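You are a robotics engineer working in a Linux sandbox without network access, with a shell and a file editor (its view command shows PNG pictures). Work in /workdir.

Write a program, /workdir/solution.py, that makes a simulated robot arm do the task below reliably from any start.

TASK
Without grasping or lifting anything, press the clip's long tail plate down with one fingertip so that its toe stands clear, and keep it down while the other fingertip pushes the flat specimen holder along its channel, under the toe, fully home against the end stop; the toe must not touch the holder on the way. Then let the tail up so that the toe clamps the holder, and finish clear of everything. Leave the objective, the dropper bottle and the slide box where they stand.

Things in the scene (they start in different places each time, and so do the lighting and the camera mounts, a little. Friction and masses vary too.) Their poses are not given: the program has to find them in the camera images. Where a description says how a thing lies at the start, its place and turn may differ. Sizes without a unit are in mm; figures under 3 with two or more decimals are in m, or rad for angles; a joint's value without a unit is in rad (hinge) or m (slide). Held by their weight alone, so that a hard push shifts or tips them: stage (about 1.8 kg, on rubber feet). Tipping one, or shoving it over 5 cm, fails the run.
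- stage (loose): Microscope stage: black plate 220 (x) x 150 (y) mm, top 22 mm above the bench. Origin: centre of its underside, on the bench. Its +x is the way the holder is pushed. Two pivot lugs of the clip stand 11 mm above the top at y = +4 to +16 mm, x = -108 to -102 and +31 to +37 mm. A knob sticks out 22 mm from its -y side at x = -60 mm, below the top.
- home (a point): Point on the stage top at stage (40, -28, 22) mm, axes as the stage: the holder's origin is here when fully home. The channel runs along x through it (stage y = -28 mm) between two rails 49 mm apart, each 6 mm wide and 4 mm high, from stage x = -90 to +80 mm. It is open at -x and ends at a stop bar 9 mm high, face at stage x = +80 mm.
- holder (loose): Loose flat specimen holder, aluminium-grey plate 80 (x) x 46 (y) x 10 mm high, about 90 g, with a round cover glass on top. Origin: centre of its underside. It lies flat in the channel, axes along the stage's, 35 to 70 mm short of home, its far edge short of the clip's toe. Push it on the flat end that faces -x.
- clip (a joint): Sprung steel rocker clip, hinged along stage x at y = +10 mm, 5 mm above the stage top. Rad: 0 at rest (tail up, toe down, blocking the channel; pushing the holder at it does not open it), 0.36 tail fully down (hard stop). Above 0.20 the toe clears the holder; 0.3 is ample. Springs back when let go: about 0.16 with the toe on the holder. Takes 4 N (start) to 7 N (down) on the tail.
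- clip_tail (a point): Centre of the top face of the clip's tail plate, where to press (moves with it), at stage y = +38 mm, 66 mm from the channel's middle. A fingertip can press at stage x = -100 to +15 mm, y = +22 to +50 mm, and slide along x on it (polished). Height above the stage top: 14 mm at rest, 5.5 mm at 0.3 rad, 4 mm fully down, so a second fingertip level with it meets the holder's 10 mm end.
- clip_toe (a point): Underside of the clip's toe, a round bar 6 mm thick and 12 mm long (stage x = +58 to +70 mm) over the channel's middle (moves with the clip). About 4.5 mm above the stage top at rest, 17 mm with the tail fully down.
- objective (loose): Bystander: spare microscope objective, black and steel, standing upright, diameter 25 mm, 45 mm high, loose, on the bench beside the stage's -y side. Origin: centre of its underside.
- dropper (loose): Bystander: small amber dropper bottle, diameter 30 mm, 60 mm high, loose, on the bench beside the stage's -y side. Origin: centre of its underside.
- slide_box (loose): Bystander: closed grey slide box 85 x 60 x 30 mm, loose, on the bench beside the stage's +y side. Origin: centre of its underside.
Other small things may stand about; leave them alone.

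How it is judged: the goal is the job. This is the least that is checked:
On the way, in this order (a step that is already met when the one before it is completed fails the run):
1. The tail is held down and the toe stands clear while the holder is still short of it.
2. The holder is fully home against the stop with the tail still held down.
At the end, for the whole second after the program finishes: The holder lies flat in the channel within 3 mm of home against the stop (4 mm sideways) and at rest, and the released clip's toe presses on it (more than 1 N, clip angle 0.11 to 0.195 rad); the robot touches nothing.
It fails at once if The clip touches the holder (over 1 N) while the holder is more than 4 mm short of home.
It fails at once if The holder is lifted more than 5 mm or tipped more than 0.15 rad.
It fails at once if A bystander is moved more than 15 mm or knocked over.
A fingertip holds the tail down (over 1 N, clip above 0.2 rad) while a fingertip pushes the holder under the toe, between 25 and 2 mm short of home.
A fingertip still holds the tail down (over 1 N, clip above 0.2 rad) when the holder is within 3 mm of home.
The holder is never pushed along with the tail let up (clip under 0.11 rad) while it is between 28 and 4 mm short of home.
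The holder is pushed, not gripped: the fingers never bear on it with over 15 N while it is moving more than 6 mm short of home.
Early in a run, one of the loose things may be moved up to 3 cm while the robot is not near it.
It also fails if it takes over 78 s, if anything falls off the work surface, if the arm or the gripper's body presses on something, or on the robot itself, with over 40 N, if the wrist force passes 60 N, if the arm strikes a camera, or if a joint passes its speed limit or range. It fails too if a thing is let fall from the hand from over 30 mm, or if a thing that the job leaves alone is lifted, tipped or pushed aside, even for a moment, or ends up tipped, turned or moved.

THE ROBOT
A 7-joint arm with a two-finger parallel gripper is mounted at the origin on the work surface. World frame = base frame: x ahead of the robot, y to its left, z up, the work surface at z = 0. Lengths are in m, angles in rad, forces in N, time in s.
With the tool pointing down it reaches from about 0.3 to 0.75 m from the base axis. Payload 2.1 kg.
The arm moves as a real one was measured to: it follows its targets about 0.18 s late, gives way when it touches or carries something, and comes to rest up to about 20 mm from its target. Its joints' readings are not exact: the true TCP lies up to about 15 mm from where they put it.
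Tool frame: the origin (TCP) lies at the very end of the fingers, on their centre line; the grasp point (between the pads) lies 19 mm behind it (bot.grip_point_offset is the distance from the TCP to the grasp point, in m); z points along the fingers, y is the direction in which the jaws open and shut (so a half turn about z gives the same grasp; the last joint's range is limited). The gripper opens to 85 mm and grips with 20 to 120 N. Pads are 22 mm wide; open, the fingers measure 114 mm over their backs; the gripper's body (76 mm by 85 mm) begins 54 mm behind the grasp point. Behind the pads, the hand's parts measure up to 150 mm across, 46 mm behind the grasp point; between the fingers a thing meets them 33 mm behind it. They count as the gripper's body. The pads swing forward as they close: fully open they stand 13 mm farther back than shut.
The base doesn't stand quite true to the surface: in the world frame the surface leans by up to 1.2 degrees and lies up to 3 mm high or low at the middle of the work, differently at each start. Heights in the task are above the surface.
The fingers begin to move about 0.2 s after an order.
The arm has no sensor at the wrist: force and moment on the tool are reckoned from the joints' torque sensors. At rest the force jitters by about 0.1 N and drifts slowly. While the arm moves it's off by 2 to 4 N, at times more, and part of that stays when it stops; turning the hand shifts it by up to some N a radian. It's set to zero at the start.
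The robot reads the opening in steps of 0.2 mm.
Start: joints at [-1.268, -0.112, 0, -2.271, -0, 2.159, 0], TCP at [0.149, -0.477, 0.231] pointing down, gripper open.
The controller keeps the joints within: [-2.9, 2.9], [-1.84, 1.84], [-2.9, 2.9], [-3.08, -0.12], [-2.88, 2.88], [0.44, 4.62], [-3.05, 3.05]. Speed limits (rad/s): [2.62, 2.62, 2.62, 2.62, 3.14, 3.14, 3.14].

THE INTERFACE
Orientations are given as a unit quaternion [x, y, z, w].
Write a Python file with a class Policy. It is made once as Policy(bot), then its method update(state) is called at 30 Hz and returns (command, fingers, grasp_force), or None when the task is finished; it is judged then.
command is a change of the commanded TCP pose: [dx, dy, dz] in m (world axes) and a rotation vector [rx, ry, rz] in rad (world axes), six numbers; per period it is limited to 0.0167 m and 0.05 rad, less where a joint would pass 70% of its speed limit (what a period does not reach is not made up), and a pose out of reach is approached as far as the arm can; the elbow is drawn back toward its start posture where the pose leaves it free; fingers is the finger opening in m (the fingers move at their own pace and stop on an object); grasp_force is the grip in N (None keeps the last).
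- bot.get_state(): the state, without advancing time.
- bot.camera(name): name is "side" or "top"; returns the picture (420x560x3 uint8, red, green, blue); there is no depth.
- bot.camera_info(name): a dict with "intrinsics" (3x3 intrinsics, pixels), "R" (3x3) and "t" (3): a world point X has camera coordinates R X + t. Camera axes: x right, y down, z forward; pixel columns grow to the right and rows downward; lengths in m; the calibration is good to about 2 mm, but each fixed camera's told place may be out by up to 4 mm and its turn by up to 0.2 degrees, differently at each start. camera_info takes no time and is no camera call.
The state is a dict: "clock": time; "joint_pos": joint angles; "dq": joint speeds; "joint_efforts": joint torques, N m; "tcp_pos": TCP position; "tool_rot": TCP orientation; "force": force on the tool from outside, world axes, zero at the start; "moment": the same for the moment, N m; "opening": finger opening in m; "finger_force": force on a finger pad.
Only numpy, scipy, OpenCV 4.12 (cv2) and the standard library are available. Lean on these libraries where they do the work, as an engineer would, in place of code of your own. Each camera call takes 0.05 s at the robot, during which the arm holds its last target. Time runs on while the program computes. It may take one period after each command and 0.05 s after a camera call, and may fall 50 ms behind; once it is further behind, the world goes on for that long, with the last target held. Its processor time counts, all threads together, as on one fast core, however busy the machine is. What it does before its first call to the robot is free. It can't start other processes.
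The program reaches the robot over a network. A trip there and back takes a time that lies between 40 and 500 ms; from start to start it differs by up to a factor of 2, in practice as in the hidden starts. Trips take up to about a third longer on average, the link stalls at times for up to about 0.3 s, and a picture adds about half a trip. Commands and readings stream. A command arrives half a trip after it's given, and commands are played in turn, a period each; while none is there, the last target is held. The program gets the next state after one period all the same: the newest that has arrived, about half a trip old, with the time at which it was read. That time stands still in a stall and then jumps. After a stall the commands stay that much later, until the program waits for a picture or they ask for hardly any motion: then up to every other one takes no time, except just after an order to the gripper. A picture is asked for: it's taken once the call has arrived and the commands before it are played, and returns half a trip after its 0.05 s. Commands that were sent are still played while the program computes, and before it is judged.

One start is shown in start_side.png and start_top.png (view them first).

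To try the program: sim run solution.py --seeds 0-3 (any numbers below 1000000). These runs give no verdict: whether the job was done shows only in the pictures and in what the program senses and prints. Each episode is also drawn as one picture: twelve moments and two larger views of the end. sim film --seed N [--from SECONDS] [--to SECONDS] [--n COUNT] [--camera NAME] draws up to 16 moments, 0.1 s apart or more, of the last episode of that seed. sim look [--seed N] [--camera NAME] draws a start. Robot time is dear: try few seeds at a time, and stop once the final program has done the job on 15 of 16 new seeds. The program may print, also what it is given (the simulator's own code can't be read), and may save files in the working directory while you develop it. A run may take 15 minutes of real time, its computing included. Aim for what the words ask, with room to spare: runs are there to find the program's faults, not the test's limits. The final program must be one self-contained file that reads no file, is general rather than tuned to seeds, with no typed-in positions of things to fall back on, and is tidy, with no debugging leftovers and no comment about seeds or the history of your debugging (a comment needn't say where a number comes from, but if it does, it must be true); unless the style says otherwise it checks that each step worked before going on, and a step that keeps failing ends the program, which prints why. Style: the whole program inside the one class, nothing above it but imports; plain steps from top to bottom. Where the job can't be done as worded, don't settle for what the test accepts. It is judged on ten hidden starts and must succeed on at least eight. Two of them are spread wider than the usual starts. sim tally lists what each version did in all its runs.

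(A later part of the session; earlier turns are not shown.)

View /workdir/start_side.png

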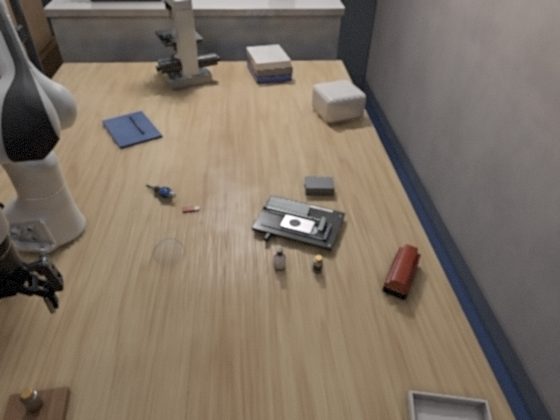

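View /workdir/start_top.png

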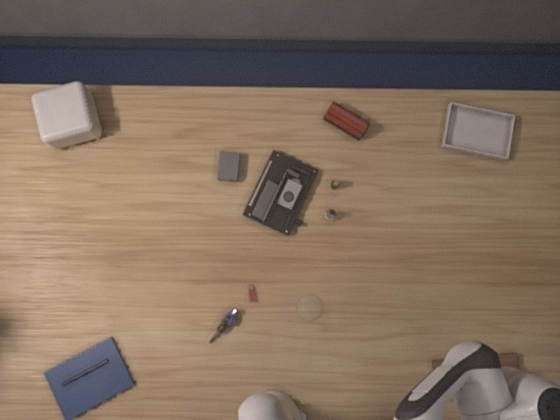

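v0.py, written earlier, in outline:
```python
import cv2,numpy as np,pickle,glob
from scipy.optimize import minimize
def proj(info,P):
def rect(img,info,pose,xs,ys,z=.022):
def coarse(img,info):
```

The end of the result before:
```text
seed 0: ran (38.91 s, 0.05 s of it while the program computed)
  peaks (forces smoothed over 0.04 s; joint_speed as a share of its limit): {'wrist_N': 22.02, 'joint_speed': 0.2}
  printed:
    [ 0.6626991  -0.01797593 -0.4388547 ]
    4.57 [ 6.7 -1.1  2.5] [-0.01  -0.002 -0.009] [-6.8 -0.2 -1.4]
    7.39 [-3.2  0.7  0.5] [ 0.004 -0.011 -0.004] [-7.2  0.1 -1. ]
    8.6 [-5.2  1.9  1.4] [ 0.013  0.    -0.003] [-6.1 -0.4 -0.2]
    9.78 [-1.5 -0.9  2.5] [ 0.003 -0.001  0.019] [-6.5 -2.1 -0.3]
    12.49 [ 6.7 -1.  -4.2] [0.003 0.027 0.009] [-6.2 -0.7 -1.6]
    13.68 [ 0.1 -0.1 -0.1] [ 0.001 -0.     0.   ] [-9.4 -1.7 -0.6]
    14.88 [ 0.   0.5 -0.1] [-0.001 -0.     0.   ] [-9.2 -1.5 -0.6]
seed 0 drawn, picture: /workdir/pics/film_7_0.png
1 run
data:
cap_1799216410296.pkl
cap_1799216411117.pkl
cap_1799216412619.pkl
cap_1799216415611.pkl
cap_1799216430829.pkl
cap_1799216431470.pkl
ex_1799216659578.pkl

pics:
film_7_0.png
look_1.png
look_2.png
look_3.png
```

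```bash
cd /workdir; cat > pl.py <<'E'
import cv2,numpy as np
def plot(panels,t,fn,W=1500,H=220):
    out=[]
    for name,Y in panels:
        Y=np.asarray(Y).reshape(len(t),-1);im=np.full((H,W,3),255,np.uint8);lo,hi=np.nanmin(Y),np.nanmax(Y)+1e-9
        X=60+(t-t[0])/(t[-1]-t[0])*(W-70)
        st=10**np.floor(np.log10((hi-lo)/3));st*=1 if (hi-lo)/st<8 else 2 if (hi-lo)/st<16 else 5
        for v in np.arange(np.ceil(lo/st),hi/st)*st:
            y=int(H-10-(v-lo)/(hi-lo)*(H-20));cv2.line(im,(60,y),(W,y),(220,)*3);cv2.putText(im,'%.4g'%v,(0,y+4),0,.4,(0,0,0))
        for v in np.arange(np.ceil(t[0]),t[-1],1 if t[-1]-t[0]<40 else 2):
            x=int(60+(v-t[0])/(t[-1]-t[0])*(W-70));cv2.line(im,(x,0),(x,H),(220,)*3);cv2.putText(im,'%d'%v,(x,H-1),0,.35,(0,0,0))
        for k in range(Y.shape[1]):
            cv2.polylines(im,[np.c_[X,H-10-(Y[:,k]-lo)/(hi-lo)*(H-20)].astype(np.int32)],False,[(0,0,255),(0,150,0),(255,0,0),(0,0,0),(200,0,200),(0,180,180),(180,180,0)][k],1,cv2.LINE_AA)
        cv2.putText(im,name,(70,14),0,.5,(0,0,0));out.append(im)
    cv2.imwrite(fn,np.vstack(out))
E
cat > an.py <<'E'
import pickle,glob,sys,numpy as np,cv2
from pl import plot
from v0 import proj
from scipy.spatial.transform import Rotation as Ro
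d=pickle.load(open(sorted(glob.glob('data/ex_*'))[-1],'rb'));L=d['log'];p=d['p']
g=lambda k:np.array([l[k] for l in L]);t=g('clock');Rz=Ro.from_euler('z',p[2]).as_matrix();o=np.r_[p[:2],.022]
P=(g('tcp_pos')-o)@Rz*1e3;C=(g('cmd')-o)@Rz*1e3;m=t>float(sys.argv[1])
rv=(Ro.from_quat(g('tool_rot'))*(Ro.from_euler('z',p[2])*Ro.from_euler('x',np.pi)).inv()).as_rotvec()@Rz
plot([('x',np.c_[P[m,0],C[m,0]]),('y',np.c_[P[m,1],C[m,1]]),('z',np.c_[P[m,2],C[m,2]]),('F',(g('force')@Rz)[m]),('M',(g('moment')@Rz)[m]),('rot',rv[m]),('op',g('opening')[m]*1e3)],t[m],'z.png')
rows=[]
for top,side,st in d['pics'][1:]:
    r=[]
    for im,c in((top,'top'),(side,'side')):
        u=proj(d['info'][c],np.r_[(o+Rz@[-.06,0,0])[:2],.06]).astype(int)
        z=cv2.resize(im[u[1]-50:u[1]+50,u[0]-65:u[0]+65,::-1],None,fx=4,fy=4,interpolation=cv2.INTER_CUBIC)
        for sg in(-1,1):
            q=(proj(d['info'][c],st['tcp_pos']+Ro.from_quat(st['tool_rot']).apply([0,sg*(st['opening']/2+.004),0]))-u+[65.5,50.5])*4
            cv2.circle(z,tuple(q.astype(int)),2,(0,0,255),-1)
        r.append(z)
    rows.append(np.vstack(r))
cv2.imwrite('z2.png',np.vstack([np.hstack(rows[:3]),np.hstack(rows[3:6])]))
E
python3 an.py 6
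```

View /workdir/z.png

View /workdir/z2.png

View /workdir/pics/film_7_0.png

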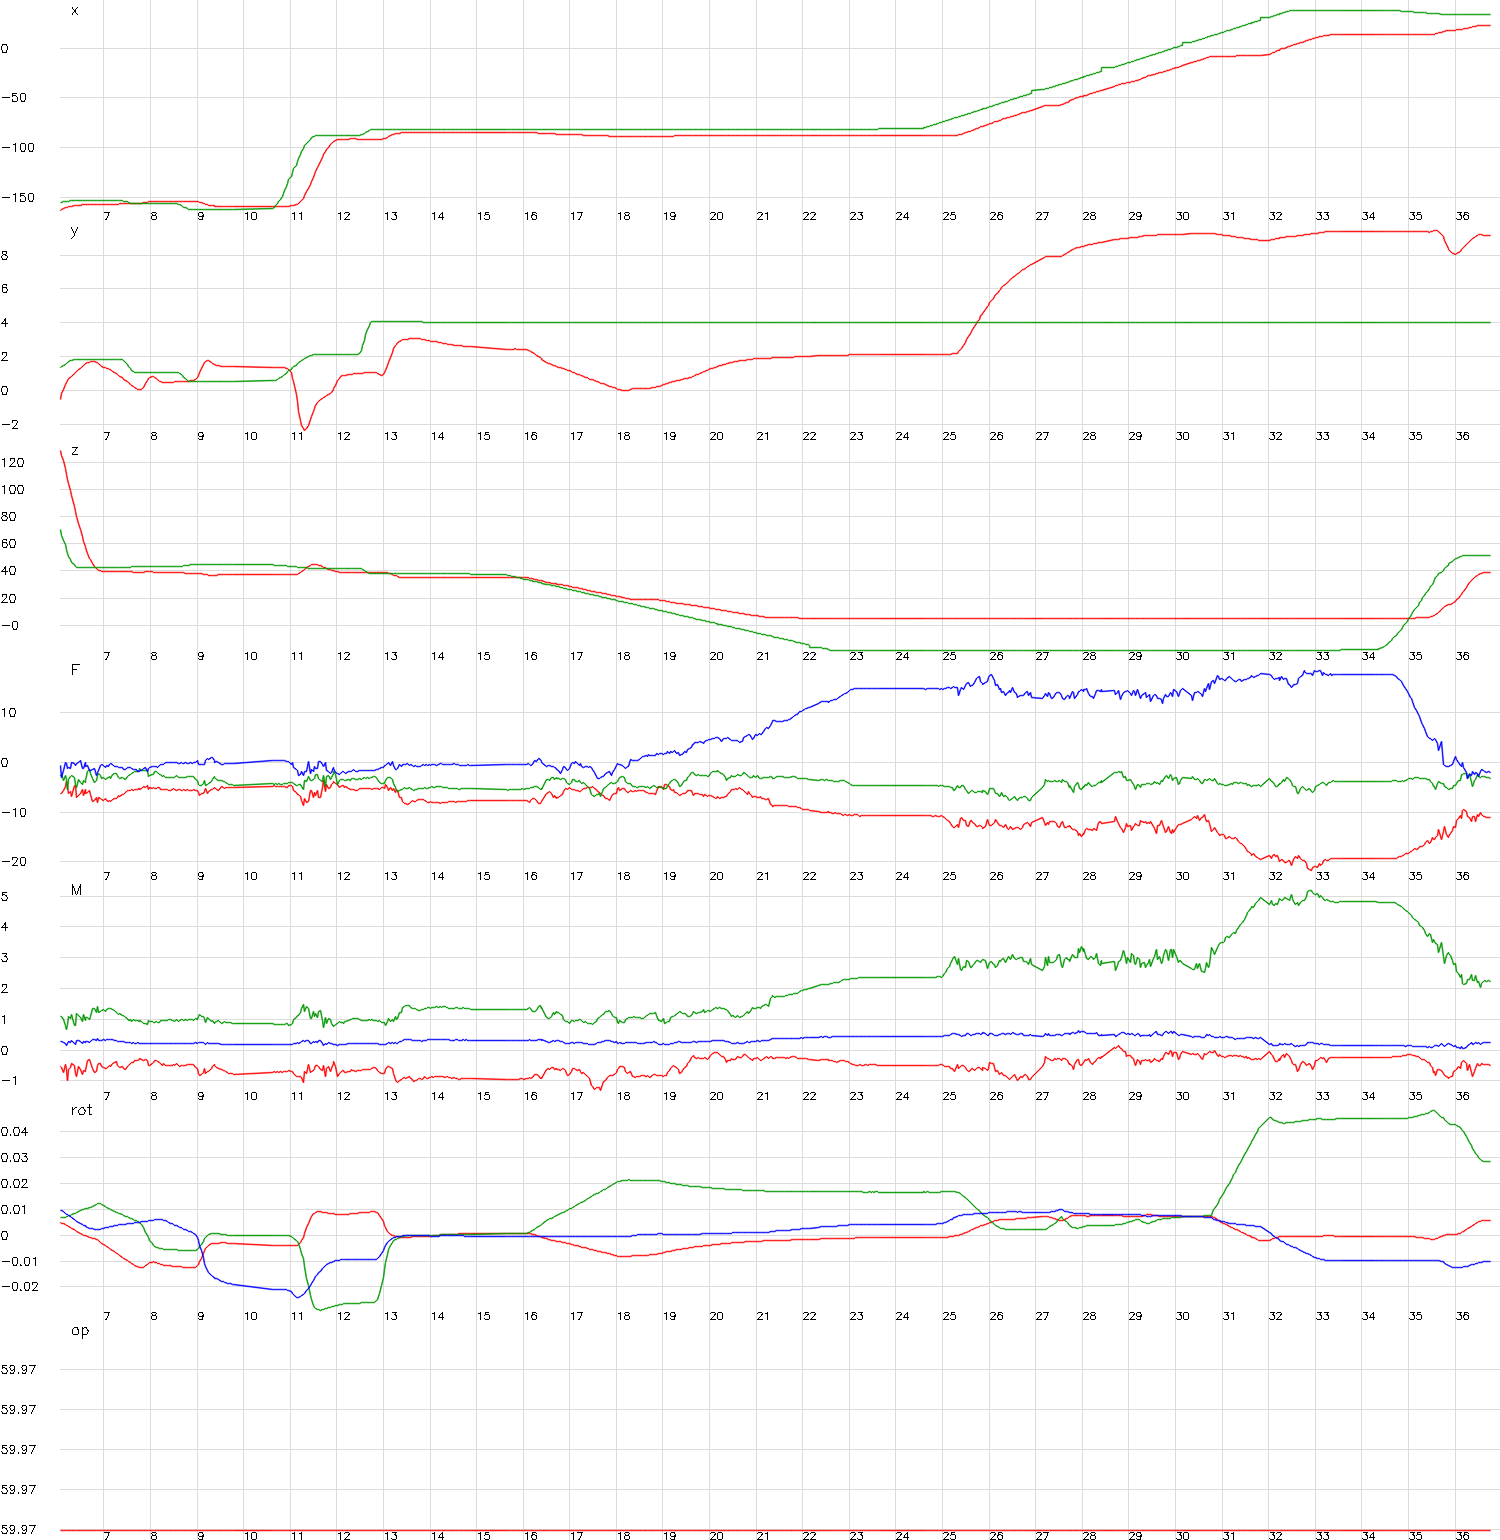

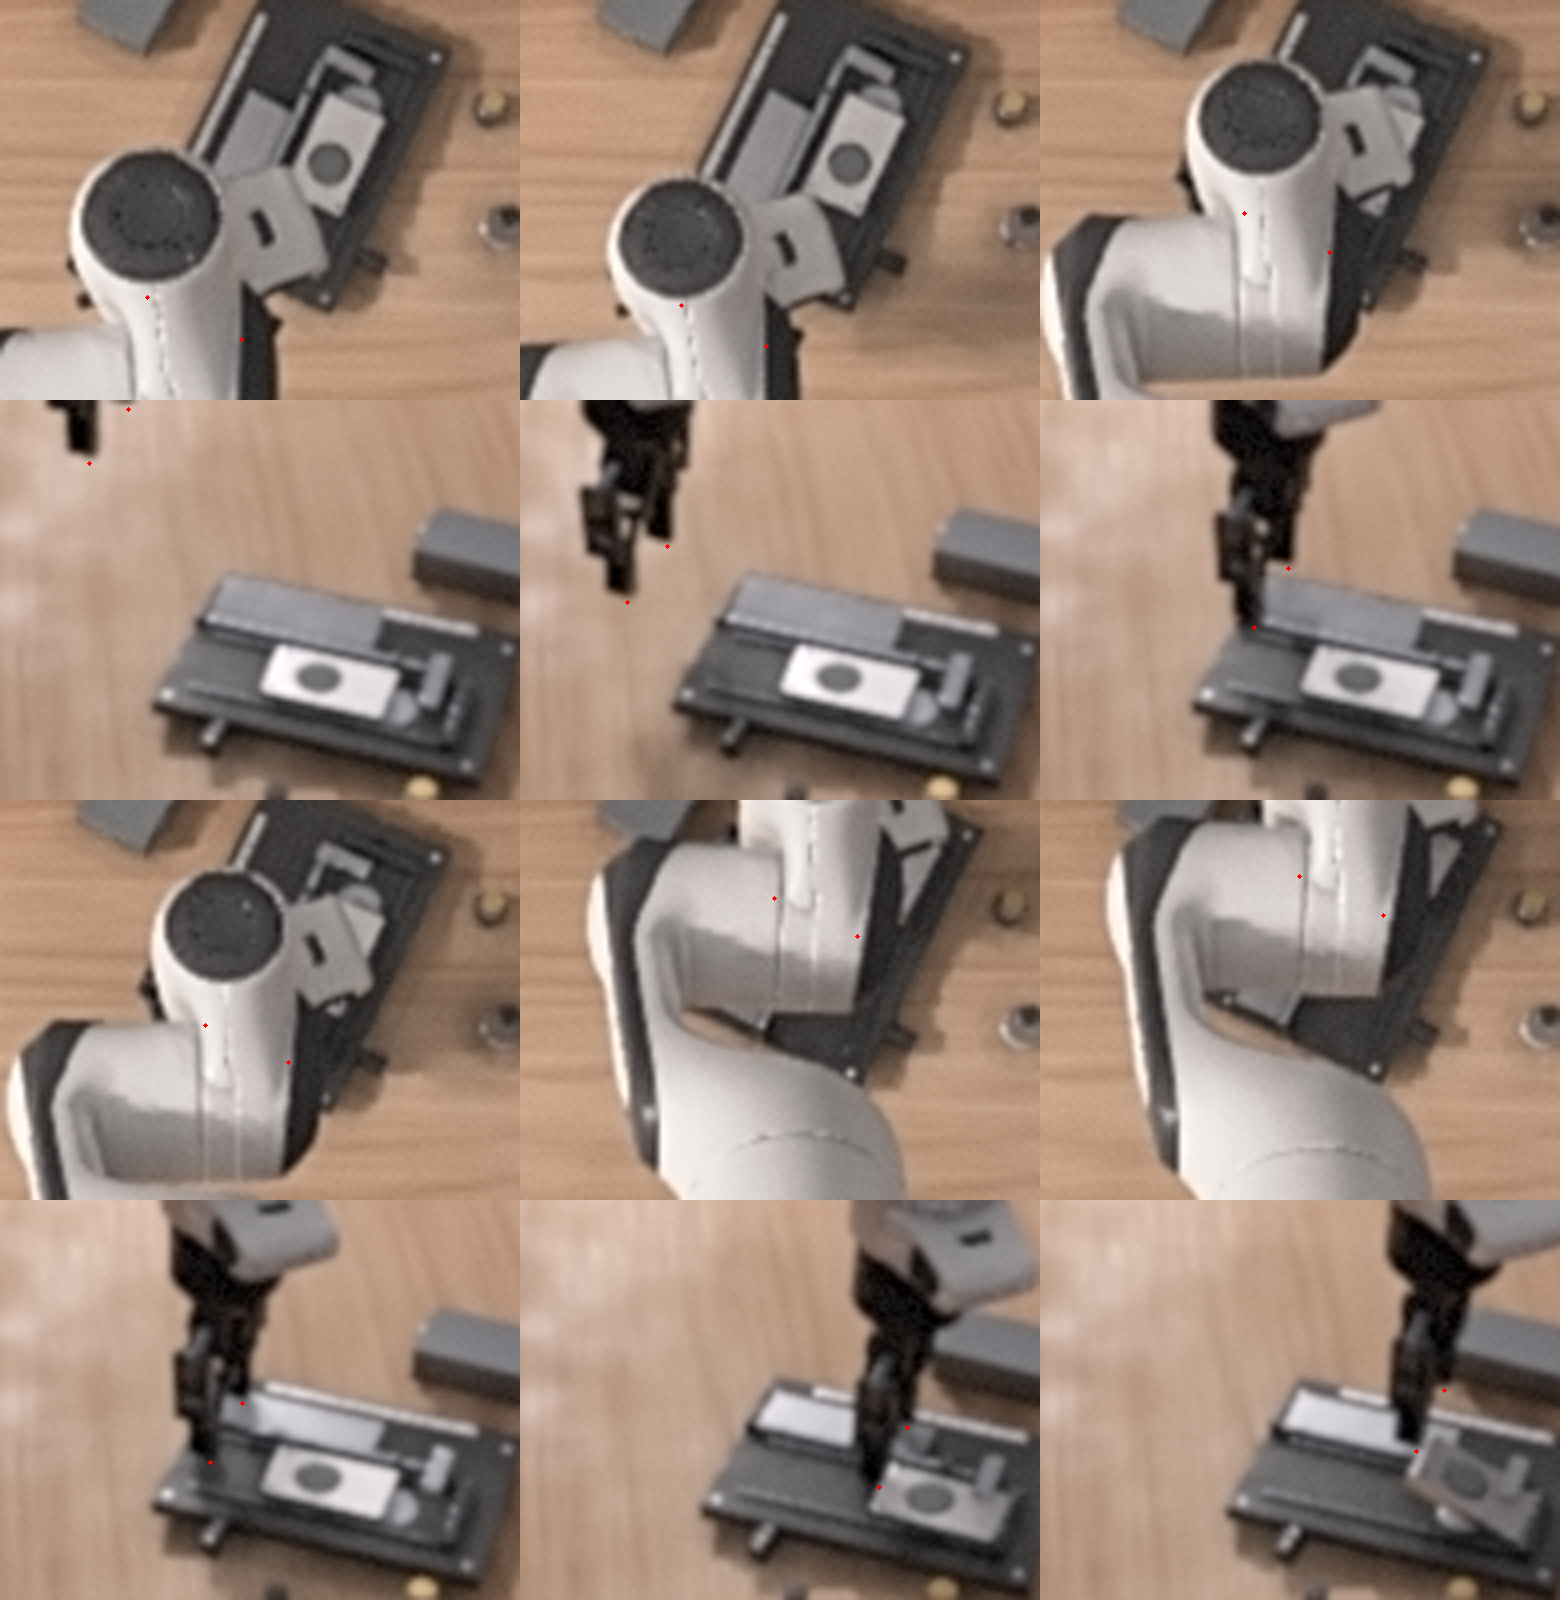

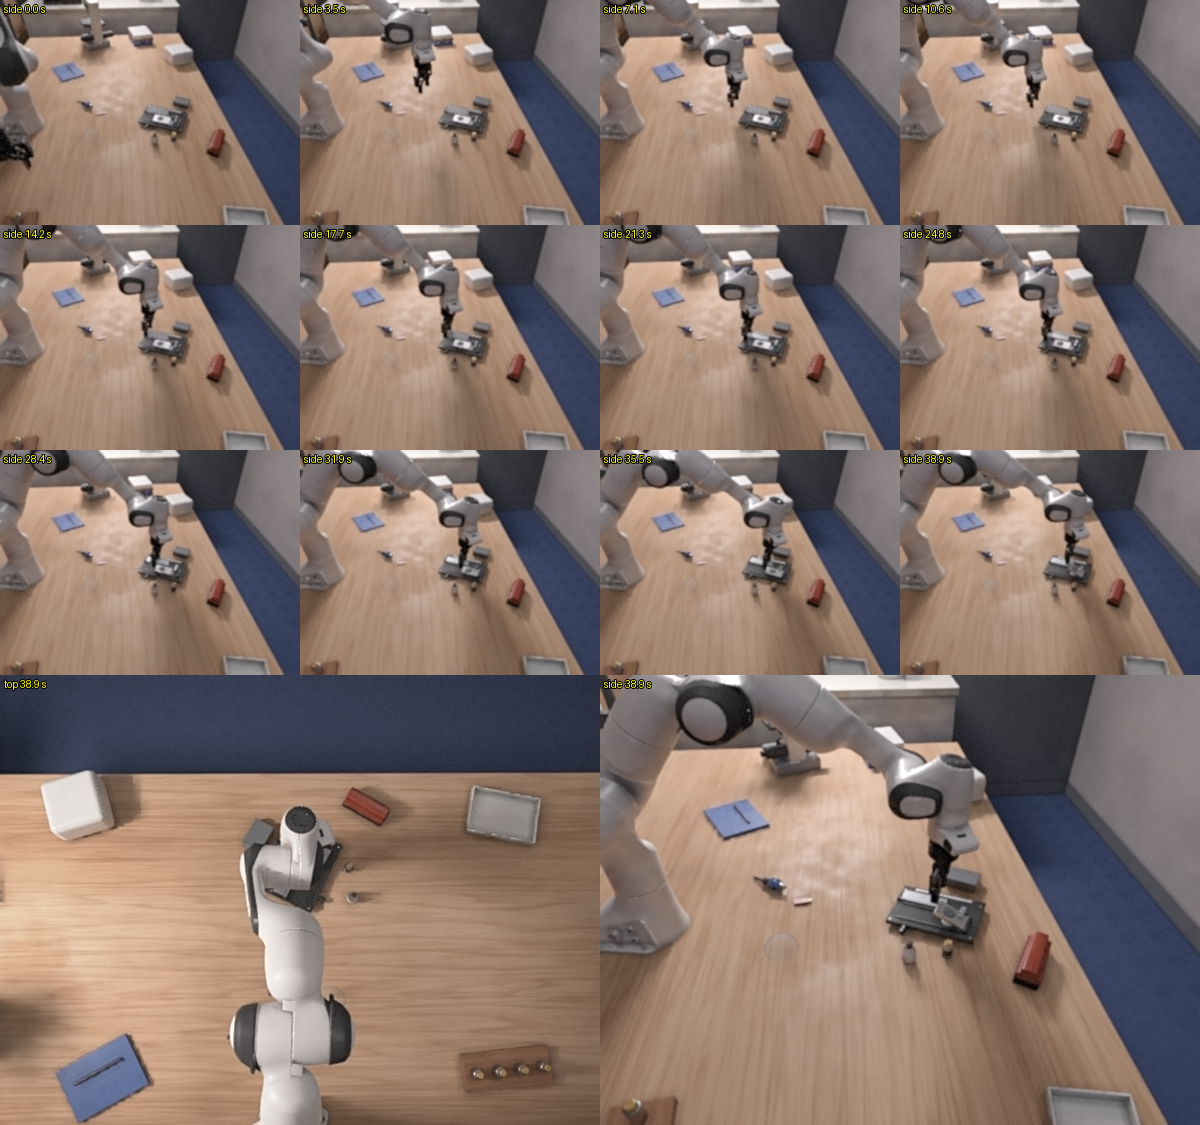

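```bash
cd /workdir; cat > solution.py <<'E'
import cv2
import numpy as np
from scipy.optimize import minimize
from scipy.spatial.transform import Rotation


class Policy:
    """Holds the clip's tail down with one fingertip and pushes the holder home with the other.

    Lengths are in mm in the stage frame (z = 0 on the stage top) unless marked as world,
    which is in m. The top camera finds the stage and the holder. The side camera and the
    touch on the tail measure how far the true fingertips are from where the joints put them.
    """

    class Failed(Exception):
        """A step did not work; the text says why."""

    PERIOD = 1 / 30
    TIME_LIMIT = 76.0
    STAGE_TOP = 0.022         # world height of the stage top
    CHANNEL_Y = -28.0
    TAIL_DOWN_Z = 4.0         # top of the tail at its hard stop
    OPENING = 58.0
    HAND_Y = 4.0              # puts one fingertip mid-tail and the other mid-channel
    PAD_HALF_WIDTH = 11.0
    PAD_THICKNESS = 7.0
    PAD_SETBACK = 4.0         # rough distance of the fingertips behind the TCP at OPENING
    HOVER_Z = 45.0            # clears the raised tail with the height not yet measured
    SERVO_GAIN = 1.0          # 1/s, low enough for the delay of the link and the arm

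    def __init__(self, bot):
        cv2.setNumThreads(1)
        self.bot = bot
        self.cameras = {name: bot.camera_info(name) for name in ("top", "side")}
        self.state = bot.get_state()
        self.park_pos = np.array(self.state["tcp_pos"])
        self.park_rot = Rotation.from_quat(self.state["tool_rot"])
        self.target_pos, self.target_rot = self.park_pos.copy(), self.park_rot
        self.stage = np.zeros(3)         # world x, y and yaw
        self.holder_end = None           # x of the holder's pushed end, 0 at home
        self.hand_error = np.zeros(3)    # true less reported fingertip position
        self.steps = self.job()

    def update(self, state):
        self.fresh = state["clock"] > self.state["clock"]
        self.state = state
        try:
            if state["clock"] > self.TIME_LIMIT:
                raise self.Failed("out of time")
            command = next(self.steps, None)
        except self.Failed as why:
            print(f"Giving up: {why}")
            return None
        if command is None:
            return None
        self.target_pos = self.target_pos + command[:3]
        self.target_rot = Rotation.from_rotvec(command[3:]) * self.target_rot
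        return command, self.OPENING / 1000, 60.0

    # ---------------------------------------------------------------- the job

    def job(self):
        yield from self.wait(0.1)
        self.find_stage()
        for _ in range(3):
            try:
                yield from self.sight_fingertip()
                yield from self.press_tail()
            except self.Failed as why:
                print(f"Starting over: {why}")
                yield from self.park()
                self.find_stage()
                continue
            yield from self.push_holder_home()
            yield from self.release_tail()
            yield from self.park()
            self.find_stage()
            if self.holder_end > -2.5:
                print(f"Done: the holder is seen {-self.holder_end:.1f} mm from home")
                return
            print(f"Starting over: the holder is {-self.holder_end:.1f} mm short of home")
        raise self.Failed("the holder is not home after three tries")

    def find_stage(self):
        """With the arm parked, find the stage and the holder, and keep a side view of them."""
        for _ in range(3):
            picture = self.bot.camera("top")
            self.stage = self.search_stage(picture)
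            quality = self.refine_stage(picture)
            if quality > 0.6:
                self.empty_view = self.bot.camera("side")
                return
        raise self.Failed("the stage and the holder are not to be seen in the top camera")

    def sight_fingertip(self):
        """Show the near fingertip to the side camera and measure it against the stage."""
        self.hand_error = np.zeros(3)
        yield from self.swing_to(self.to_world(self.choose_sighting_place()), self.hand_rot())
        yield from self.wait_until_still()
        picture = self.bot.camera("side")
        self.state = self.bot.get_state()
        shift_before, _ = self.stage_shift(self.empty_view)
        stage_shift, quality = self.stage_shift(picture)
        if quality < 0.5 or np.linalg.norm(stage_shift - shift_before) > 1.0:
            raise self.Failed("the stage has moved or is hidden from the side camera")
        tip, tip_shift, quality = self.fingertip_shift(picture)
        if quality < 0.7:
            raise self.Failed("the fingertip is not to be seen in the side camera")
        self.tip_pixels = tip_shift - stage_shift
        self.pixels_per_mm = (self.pixel("side", tip + np.eye(3)) - self.pixel("side", tip)).T
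        self.solve_hand_error()

    def solve_hand_error(self, touched_z=None):
        """The sighting leaves the depth along the line of sight open; a touch settles it."""
        rows = [self.pixels_per_mm / 0.3, np.eye(3) / 6.0]
        values = [self.tip_pixels / 0.3, np.zeros(3)]
        if touched_z is not None:
            rows.append([[0, 0, 1 / 0.5]])
            values.append([(self.hand_error[2] + self.TAIL_DOWN_Z - touched_z) / 0.5])
        self.hand_error = np.linalg.lstsq(np.vstack(rows), np.hstack(values), rcond=None)[0]

    def press_tail(self):
        """Come down behind the holder until the tail is on its hard stop."""
        x = self.landing_x()
        for _ in range(2):
            yield from self.move_to([x, self.HAND_Y, self.HOVER_Z])
            stroke = yield from self.descend(x)
            self.solve_hand_error(touched_z=self.hand()[2])
            if stroke > 6.0 and abs(self.hand()[1] - self.HAND_Y) < 7.0:
                return
            print(f"Pressing again: the tail gave {stroke:.1f} mm, "
                  f"the hand is {self.hand()[1] - self.HAND_Y:.1f} mm off its line")
            yield from self.lift(x)
        raise self.Failed("the tail does not go down")

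    def descend(self, x):
        """Lower the hand until it stands on something hard; return the springy travel before."""
        times, heights, forces = [], [], []
        while True:
            yield self.servo([x, self.HAND_Y, None], [0, 0, -9.0])
            times.append(self.state["clock"])
            heights.append(self.hand()[2])
            forces.append(self.force()[2])
            if len(times) < 45:
                continue
            self.free_force = np.median(forces[15:45])
            load = np.mean(forces[-5:]) - self.free_force
            sunk = np.interp(times[-1] - 0.5, times, heights) - heights[-1]
            if (load > 10.0 and sunk < 0.8) or load > 20.0:
                break
            if self.target()[2] < -60.0:
                yield from self.lift(x)
                raise self.Failed("the fingers meet nothing where the tail should be")
        loads = np.convolve(forces, np.ones(9) / 9, "valid") - self.free_force
        first_contact = np.flatnonzero(loads < 2.5)[-1] + 4
        return heights[first_contact] - heights[-1]

    def push_holder_home(self):
        """Slide along the tail until the end stop halts the hand where it is expected to."""
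        home = -self.PAD_HALF_WIDTH
        for _ in range(2):
            times, places, targets = [], [], []
            while True:
                x = self.hand()[0]
                speed = min(np.interp(x, [home - 22, home - 8], [13.0, 6.0]), 5 + len(times) / 8)
                yield self.servo([None, self.HAND_Y, None], [speed, 0, self.keep_pressing()])
                times.append(self.state["clock"])
                places.append(self.hand()[0])
                targets.append(self.target()[0])
                halted_for = times[-1] - times[np.argmax(np.array(places) > places[-1] - 1.0)]
                if (x > home - 5 and halted_for > 1.1) or x > home + 8:
                    return
                if targets[-1] - places[-1] > 35:
                    break
            print(f"Pushing again: the holder sticks {home - x:.0f} mm short of home")
            yield from self.back_off()
        raise self.Failed("the holder jams in the channel")

    def keep_pressing(self):
        """Vertical speed that restores the load on the tail if it fades."""
        return -5.0 if self.force()[2] - self.free_force < 11.0 else 0.0

    def back_off(self):
        """Draw the pushing finger off the holder, the tail still held down."""
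        clear = self.hand()[0] - 4.0
        while self.hand()[0] > clear:
            if self.target()[0] < clear - 45:
                raise self.Failed("the fingers do not slide back from the holder")
            yield self.servo([None, self.HAND_Y, None], [-16.0, 0, self.keep_pressing()])

    def release_tail(self):
        """Unload the holder first: a finger that still pushes on it would lever it up."""
        yield from self.back_off()
        yield from self.lift(self.hand()[0] - 8.0)

    def lift(self, x):
        """Rise straight up, slowly while the tail follows the finger."""
        bottom = self.hand()[2]
        while self.hand()[2] < bottom + 25:
            speed = 18.0 if self.hand()[2] < bottom + 8 else 40.0
            yield self.servo([x, self.HAND_Y, None], [0, 0, speed])

    def park(self):
        """Go back to the start pose, out of both cameras' way."""
        rise = max(self.park_pos[2] - 0.05 - self.target_pos[2], 0.0)
        yield from self.swing_to(self.target_pos + [0, 0, rise], self.target_rot)
        yield from self.swing_to(self.park_pos, self.park_rot)

    def landing_x(self):
        return max(self.holder_end - self.PAD_HALF_WIDTH - 18.0, -93.0)

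    # ---------------------------------------------------------------- motion

    def wait(self, seconds):
        for _ in range(round(seconds / self.PERIOD)):
            yield np.zeros(6)

    def wait_until_still(self):
        yield from self.wait(0.7)
        for _ in range(10):
            before = self.state
            yield from self.wait(0.2)
            moved = np.linalg.norm(self.state["tcp_pos"] - before["tcp_pos"])
            if moved < 0.0004 and self.state["clock"] > before["clock"] + 0.1:
                return
        raise self.Failed("the arm does not come to rest")

    def swing_to(self, pos, rot):
        """Move the target smoothly round the base to a world pose; it sinks only late."""
        start, end = (np.array([np.hypot(p[0], p[1]), np.arctan2(p[1], p[0]), p[2]])
                      for p in (self.target_pos, pos))
        turn = (rot * self.target_rot.inv()).as_rotvec()
        seconds = 0.4 + max(np.linalg.norm(pos - self.target_pos) / 0.25, np.linalg.norm(turn) / 0.8)
        progress = (1 - np.cos(np.linspace(0, np.pi, round(seconds / self.PERIOD)))) / 2
        for before, now in zip(progress, progress[1:]):
            radius, angle, z = start + (end - start) * [now, now, now ** 3 if end[2] < start[2] else now]
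            place = np.array([radius * np.cos(angle), radius * np.sin(angle), z])
            yield np.r_[place - self.target_pos, turn * (now - before)]

    def move_to(self, place):
        """Bring the fingertips over a place and work off the arm's sideways sag."""
        goal = self.to_world(np.array(place) - self.hand_error - [0, 0, self.PAD_SETBACK])
        yield from self.swing_to(goal, self.hand_rot())
        yield from self.wait(0.5)
        for _ in range(150):
            yield self.servo([place[0], place[1], None], [0, 0, 0])
            if np.linalg.norm(self.hand()[:2] - place[:2]) < 3.0:
                return
        raise self.Failed("the hand does not reach its place over the tail")

    def servo(self, hold, velocity):
        """One period at a velocity, correcting the hand's turn and the coordinates to hold."""
        gain = self.SERVO_GAIN if self.fresh else 0.0
        error = np.array([0.0 if h is None else h - now for h, now in zip(hold, self.hand())])
        move = self.stage_rot().apply(velocity + gain * error) / 1000
        turn = (self.hand_rot() * Rotation.from_quat(self.state["tool_rot"]).inv()).as_rotvec()
        return np.r_[move, 0.6 * gain * turn] * self.PERIOD

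    # ---------------------------------------------------------------- frames

    def stage_rot(self):
        return Rotation.from_euler("z", self.stage[2])

    def hand_rot(self):
        """Fingers down, jaws across the channel."""
        yaw = (self.stage[2] + np.pi / 2) % np.pi - np.pi / 2
        return Rotation.from_euler("xz", [np.pi, yaw])

    def to_world(self, points):
        return np.asarray(points) / 1000 @ self.stage_rot().as_matrix().T + [*self.stage[:2], self.STAGE_TOP]

    def to_stage(self, points):
        return (np.asarray(points) - [*self.stage[:2], self.STAGE_TOP]) @ self.stage_rot().as_matrix() * 1000

    def hand(self):
        """Best estimate of the point midway between the fingertips."""
        return self.to_stage(self.state["tcp_pos"]) + [0, 0, self.PAD_SETBACK] + self.hand_error

    def target(self):
        return self.to_stage(self.target_pos) + [0, 0, self.PAD_SETBACK] + self.hand_error

    def force(self):
        return self.stage_rot().inv().apply(self.state["force"])

    def pixel(self, camera, points):
        info = self.cameras[camera]
        rays = (self.to_world(points) @ np.transpose(info["R"]) + info["t"]) @ np.transpose(info["intrinsics"])
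        return rays[..., :2] / rays[..., 2:]

    # ---------------------------------------------------------------- vision

    def top_plan(self, picture, xs, ys, z):
        """The top picture resampled on a level grid, rows along y and columns along x."""
        x, y = np.meshgrid(xs, ys)
        where = self.pixel("top", np.dstack([x, y, np.full(x.shape, z)])).astype(np.float32)
        return cv2.remap(picture.astype(np.float32), where, None, cv2.INTER_LINEAR,
                         borderMode=cv2.BORDER_REPLICATE)

    def search_stage(self, picture):
        """Rough pose, up to a half turn, of the dark colourless rectangle on the bench."""
        self.stage = np.zeros(3)
        xs, ys = np.arange(150, 950, 6.0), np.arange(-560, 560, 6.0)
        plan = self.top_plan(picture, xs, ys, 0.0)
        colour = np.ptp(plan, axis=2) / (plan.max(axis=2) + 5)
        light = plan.max(axis=2) / np.median(plan.max(axis=2))
        stage_like = np.clip(1 - colour / np.median(colour), 0, 1) * np.clip(1.3 - light, 0, 1)
        x, y = np.meshgrid(*[np.arange(-25, 26) * 6.0] * 2)
        found = []
        for yaw in np.arange(-np.pi / 2, np.pi / 2, 0.08):
            c, s = np.cos(yaw), np.sin(yaw)
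            plate = (abs(c * x + s * y) < 110) & (abs(c * y - s * x) < 75)
            scores = cv2.matchTemplate(stage_like.astype(np.float32), (plate - plate.mean()).astype(np.float32),
                                       cv2.TM_CCORR)
            _, score, _, (column, row) = cv2.minMaxLoc(scores)
            found.append((score, xs[column + 25] / 1000, ys[row + 25] / 1000, yaw))
        return np.array(max(found)[1:])

    def refine_stage(self, picture):
        """Fit the stage's drawing to the top picture; return the share of it that is explained."""
        rough, fits = self.stage, []
        for half_turn in (0.0, np.pi):
            self.stage = rough + [0, 0, half_turn]
            self.holder_end = self.find_holder(picture)[0]
            fits.append((self.fit_stage(picture), *self.stage))
        self.stage = np.array(max(fits)[1:])
        self.holder_end = self.find_holder(picture)[0]
        quality = self.fit_stage(picture)
        self.holder_end, holder_quality = self.find_holder(picture)
        return min(quality, holder_quality)

    def fit_stage(self, picture):
        """Adjust the stage pose until its drawing explains the top picture best."""
        pixels, basis = self.draw_stage("top")
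        features = self.features(picture)
        centre = self.pixel("top", np.zeros(3))
        to_pixels = (self.pixel("top", np.eye(3)[:2]) - centre).T
        arms = (pixels - centre) @ np.linalg.inv(to_pixels).T

        def misfit(change):
            c, s = np.cos(change[2] / 100), np.sin(change[2] / 100)
            moved = centre + (arms @ [[c, s], [-s, c]] + change[:2]) @ to_pixels.T
            return -self.explained(features, moved, basis)

        fit = minimize(misfit, np.zeros(3), method="Nelder-Mead",
                       options={"initial_simplex": np.vstack([np.zeros(3), 3 * np.eye(3)]), "xatol": 0.1})
        self.stage = np.r_[self.to_world([*fit.x[:2], 0])[:2], self.stage[2] + fit.x[2] / 100]
        return -fit.fun

    def find_holder(self, picture):
        """x of the holder's pushed end and the quality of the match: a light plate with a dark disc."""
        xs, ys = np.arange(-108, 70, 0.5), np.arange(-23, 23.1, 0.5)
        plan = self.top_plan(picture, xs, ys + self.CHANNEL_Y, 10.0).mean(axis=2)
        x, y = np.meshgrid(np.arange(-16, 54, 0.5), ys[6:-6])
        pattern = np.clip(x * 2 + 0.5, 0, 1) - 0.7 * (np.hypot(x - 32, y) < 16)
        pattern = cv2.GaussianBlur(pattern.astype(np.float32), None, 4.0)
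        _, quality, _, (column, _) = cv2.minMaxLoc(cv2.matchTemplate(plan, pattern, cv2.TM_CCOEFF_NORMED))
        return xs[column] + 16, quality

    def stage_shift(self, picture):
        """How many pixels from its expected place the side camera sees the stage."""
        pixels, basis = self.draw_stage("side")
        features = self.features(picture)
        return self.best_shift(lambda shift: self.explained(features, pixels + shift, basis), 8)

    def near_finger(self):
        """+1 or -1: the stage's y side on which the side camera stands."""
        info = self.cameras["side"]
        return np.sign(self.to_stage(-np.transpose(info["R"]) @ info["t"])[1])

    def choose_sighting_place(self):
        """A place above the stage where the near fingertip shows against a light background."""
        darkest = cv2.erode(cv2.blur(self.empty_view[..., 0], (3, 3)), np.ones((21, 21)))
        places = np.array([[self.landing_x() - back, self.HAND_Y, z]
                           for back in (0, 30, 60) for z in (110, 135, 160, 185)])
        tips = self.pixel("side", places + [0, self.near_finger() * self.OPENING / 2, 0]).astype(int)
        light = darkest[tips[:, 1], tips[:, 0]].astype(float)
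        detour = np.linalg.norm(places - places[0], axis=1)
        return places[np.argmax(np.minimum(light / light.max(), 0.85) - detour / 1000)]

    def fingertip_shift(self, picture):
        """The near fingertip's reported place, how many pixels from it it is seen, and how well."""
        tool = self.stage_rot().inv() * Rotation.from_quat(self.state["tool_rot"])
        side = self.near_finger() * np.sign(tool.apply([0, 1, 0])[1])
        inner, outer = side * self.OPENING / 2, side * (self.OPENING / 2 + self.PAD_THICKNESS)
        pad = self.box((-self.PAD_HALF_WIDTH, self.PAD_HALF_WIDTH), (inner, outer), (-45, 0))
        tip = self.hand() + tool.apply([0, (inner + outer) / 2, 0])
        corner = self.pixel("side", tip).astype(int) - [9, 9]
        cover = self.coverage("side", [self.hand() + tool.apply(pad)], corner, (19, 19))[5:16, :, 0]
        pixels = np.dstack(np.meshgrid(np.arange(19), np.arange(5, 16))).reshape(-1, 2) + corner
        seen, empty = (view[..., 0].astype(np.float32) for view in (picture, self.empty_view))

        def match(shift):
            now = self.sample(seen, pixels + shift)[:, 0]
            behind = self.sample(empty, pixels + shift)[:, 0]
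            darkening = 1 - now / (behind + 1)
            likeness = np.corrcoef(darkening + 1e-6 * cover.ravel(), cover.ravel())[0, 1]
            return likeness * min(np.ptp(darkening) / 0.5, 1.0)

        return (tip, *self.best_shift(match, 13))

    @staticmethod
    def best_shift(score, reach):
        """The picture shift with the highest score, to a fraction of a pixel."""
        grid = np.arange(-reach, reach + 1.0)
        start = max((np.array([u, v]) for u in grid for v in grid), key=score)
        fit = minimize(lambda shift: -score(shift), start, method="Nelder-Mead",
                       options={"initial_simplex": start + [[0, 0], [0.5, 0], [0, 0.5]], "xatol": 0.03})
        return fit.x, -fit.fun

    def draw_stage(self, camera):
        """Pixels on and round the stage, and a basis for all ways to shade its parts there."""
        end, y = self.holder_end, self.CHANNEL_Y
        parts = [  # later parts hide earlier ones
            self.box((-67, -53), (-97, -75), (-18, -4)),                 # knob
            self.box((-110, 110), (-75, 75), (-20, 0)),                  # plate's sides
            self.box((-110, 110), (-75, 75), (0, 0)),                    # plate's top
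            self.box((-76, 76), (63, 70), (0, 0)),                       # scale strip
            *[self.disc(sx, sy, 0, 3.5) for sx in (-100, 100) for sy in (-60, 60)],
            self.disc(40, y, 0, 18),                                     # window
            self.box((80, 86), (y - 30, y + 30), (0, 9)),                # stop bar
            np.array([[x, ty, z] for x in (-100, 16) for ty, z in ((10, 5), (50, 18))]),  # tail
            self.box((-102, 58), (7, 13), (5, 7)),                       # hinge rod
            self.box((end, end + 80), (y - 23, y + 23), (0, 10)),        # holder's sides
            self.box((end, end + 80), (y - 23, y + 23), (10, 10)),       # holder's top
            self.disc(end + 32, y, 10, 16),                              # cover glass
            np.array([[x, ty, z] for x in (58, 70) for ty, z in ((10, 18), (y - 2, 10))]),  # toe's arm
        ]
        outline = self.pixel(camera, np.vstack(parts))
        corner = outline.min(axis=0).astype(int) - 6
        cover = self.coverage(camera, parts, corner, outline.max(axis=0).astype(int) + 7 - corner)
        rows, columns = np.nonzero(cv2.dilate((cover.sum(axis=2) > 0.5).astype(np.uint8), np.ones((7, 7))))
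        cover = cover[rows, columns]
        ramps = np.c_[np.ones(len(rows)), columns - columns.mean(), rows - rows.mean()]
        shading = np.c_[ramps, cover, cover[:, 2:3] * ramps[:, 1:]]
        basis, weights, _ = np.linalg.svd(shading, full_matrices=False)
        return np.c_[columns, rows] + corner, basis[:, weights > 0.1].astype(np.float32)

    def coverage(self, camera, parts, corner, size):
        """The share of each pixel of a window that each convex part covers, blurred like the camera."""
        fine = 6
        labels = np.zeros((size[1] * fine, size[0] * fine), np.uint8)
        for label, part in enumerate(parts, 1):
            points = ((self.pixel(camera, part) - corner + 0.5) * fine - 0.5) * 16
            cv2.fillConvexPoly(labels, cv2.convexHull(points.round().astype(np.int32)), label, shift=4)
        return np.dstack([
            cv2.GaussianBlur(cv2.resize((labels == label).astype(np.float32), None, fx=1 / fine, fy=1 / fine,
                                        interpolation=cv2.INTER_AREA), None, 0.7)
            for label in range(1, len(parts) + 1)])

    def explained(self, features, pixels, basis):
        """The share of the picture's variance at the pixels that a shading of the drawing explains."""
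        values = self.sample(features, pixels)
        values -= values.mean(axis=0)
        return float(np.sum((basis.T @ values) ** 2) / np.sum(values ** 2))

    @staticmethod
    def features(picture):
        """Lightness, and warmth of colour, which tells shaded wood from the black plate."""
        logs = np.log(picture.astype(np.float32) + 40)
        return np.dstack([logs.mean(axis=2), 2.5 * (logs[..., 0] - logs[..., 2])])

    @staticmethod
    def sample(image, pixels):
        values = cv2.remap(image, pixels[None].astype(np.float32), None, cv2.INTER_CUBIC,
                           borderMode=cv2.BORDER_REPLICATE)
        return values.reshape(len(pixels), -1)

    @staticmethod
    def box(xs, ys, zs):
        return np.array([[x, y, z] for x in xs for y in ys for z in zs], float)

    @staticmethod
    def disc(x, y, z, radius):
        angles = np.linspace(0, 2 * np.pi, 16, endpoint=False)
        return np.c_[x + radius * np.cos(angles), y + radius * np.sin(angles), np.full(16, z)]
E
cat > off.py <<'E'
import pickle,glob,time,numpy as np,cv2
from solution import Policy
class B:
    def __init__(s,info,st): s.i=info;s.st=st
    def camera_info(s,n): return s.i[n]
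    def get_state(s): return s.st
def view(P,cam,im,sh=(0,0)):
    x,y=np.meshgrid(np.arange(-130,130,.7),np.arange(100,-110,-.7))
    r=cv2.remap(im,(P.pixel(cam,np.dstack([x,y,0*x]))+sh).astype(np.float32),None,cv2.INTER_CUBIC)[...,::-1].copy()
    for a,b in[(-100,60),(100,60),(100,-60),(-100,-60),(-110,75),(110,75),(110,-75),(-110,-75),(76,66.5),(-76,66.5)]+([(P.holder_end,-28)] if cam=='top' else []):
        cv2.circle(r,(round((a+130)/.7),round((100-b)/.7)),2,(0,0,255),-1)
    return r
if __name__=='__main__':
  o=[]
  for f in sorted(glob.glob('data/cap*')):
    d=pickle.load(open(f,'rb'));P=Policy(B({c:d[c+'_info'] for c in('top','side')},d['st']))
    for k in (0,1):
        t=time.process_time();P.stage=P.search_stage(d['top'][k]);t1=time.process_time();q=P.refine_stage(d['top'][k]);t2=time.process_time()
        sh,qs=P.stage_shift(d['side'][k]);print(P.stage.round(4),P.holder_end,round(q,2),sh.round(2),round(qs,2),np.round([t1-t,t2-t1,time.process_time()-t2],2))
    o.append(np.vstack([view(P,'top',d['top'][1]),view(P,'side',d['side'][1],sh)]))
  cv2.imwrite('z.png',np.vstack([np.hstack(o[:3]),np.hstack(o[3:])]))
  d=pickle.load(open(sorted(glob.glob('data/ex_*'))[0],'rb'));P=Policy(B(d['info'],d['pics'][0][2]))
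  P.stage=P.search_stage(d['pics'][0][0]);P.refine_stage(d['pics'][0][0]);P.empty_view=d['pics'][0][1];P.OPENING=60
  print(P.choose_sighting_place(),P.stage,d['p'])
  for k in(1,2,3): P.state=d['pics'][k][2];print(P.stage_shift(d['pics'][k][1]),P.fingertip_shift(d['pics'][k][1]))
E
OMP_NUM_THREADS=1 python3 off.py
```

View /workdir/z.png

```text
[ 0.4945 -0.1426 -0.367 ] -48.5 0.88 [-0.7   0.13] 0.84 [0.06 0.36 0.26]
[ 0.4945 -0.1425 -0.3667] -48.5 0.88 [-0.72  0.14] 0.84 [0.05 0.29 0.31]
[0.5987 0.2302 0.4058] -58.0 0.86 [2.22 2.88] 0.87 [0.05 0.3  0.19]
[0.5987 0.2302 0.4064] -58.0 0.86 [2.25 2.85] 0.87 [0.05 0.31 0.2 ]
[ 0.5184 -0.1098  0.0722] -66.0 0.85 [0.66 1.27] 0.82 [0.05 0.33 0.3 ]
[ 0.5183 -0.1098  0.0719] -66.0 0.85 [0.7  1.27] 0.82 [0.05 0.33 0.29]
[ 0.6624 -0.0191 -0.4367] -41.5 0.9 [-1.88 -0.03] 0.86 [0.05 0.3  0.25]
[ 0.6625 -0.0191 -0.4361] -41.5 0.9 [-1.9  -0.05] 0.86 [0.05 0.31 0.25]
[ 0.6402  0.0014 -0.3821] -48.5 0.89 [ 0.15 -0.77] 0.87 [0.05 0.3  0.24]
[ 0.6402  0.0014 -0.3826] -48.5 0.89 [ 0.19 -0.79] 0.87 [0.05 0.3  0.24]
[ 0.5116  0.0751 -0.1964] -67.5 0.87 [0.18 0.16] 0.79 [0.05 0.34 0.21]
[ 0.5115  0.0751 -0.1964] -67.5 0.87 [0.19 0.12] 0.79 [0.05 0.31 0.22]
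[-70.5   4.  110. ] [ 0.66239887 -0.01912655 -0.43670327] [ 0.6626991  -0.01797593 -0.4388547 ]
(array([-1.86517334, -0.02404785]), np.float64(0.8547810912132263)) (array([-166.39478285,  -34.02862043,  151.16581795]), array([-1.69555664, -1.84130859]), np.float64(0.9490451968921055))
(array([-1.86782837, -0.07025146]), np.float64(0.864616870880127)) (array([-159.99758089,  -30.62578344,   41.48875928]), array([-1.76641846, -1.61080933]), np.float64(0.9573847701218917))
(array([-1.24493408,  0.09017944]), np.float64(0.7487530708312988)) (array([-85.0571812 , -29.69202079,  39.08055991]), array([-1.33554077, -0.8571167 ]), np.float64(0.8987476654104227))
```

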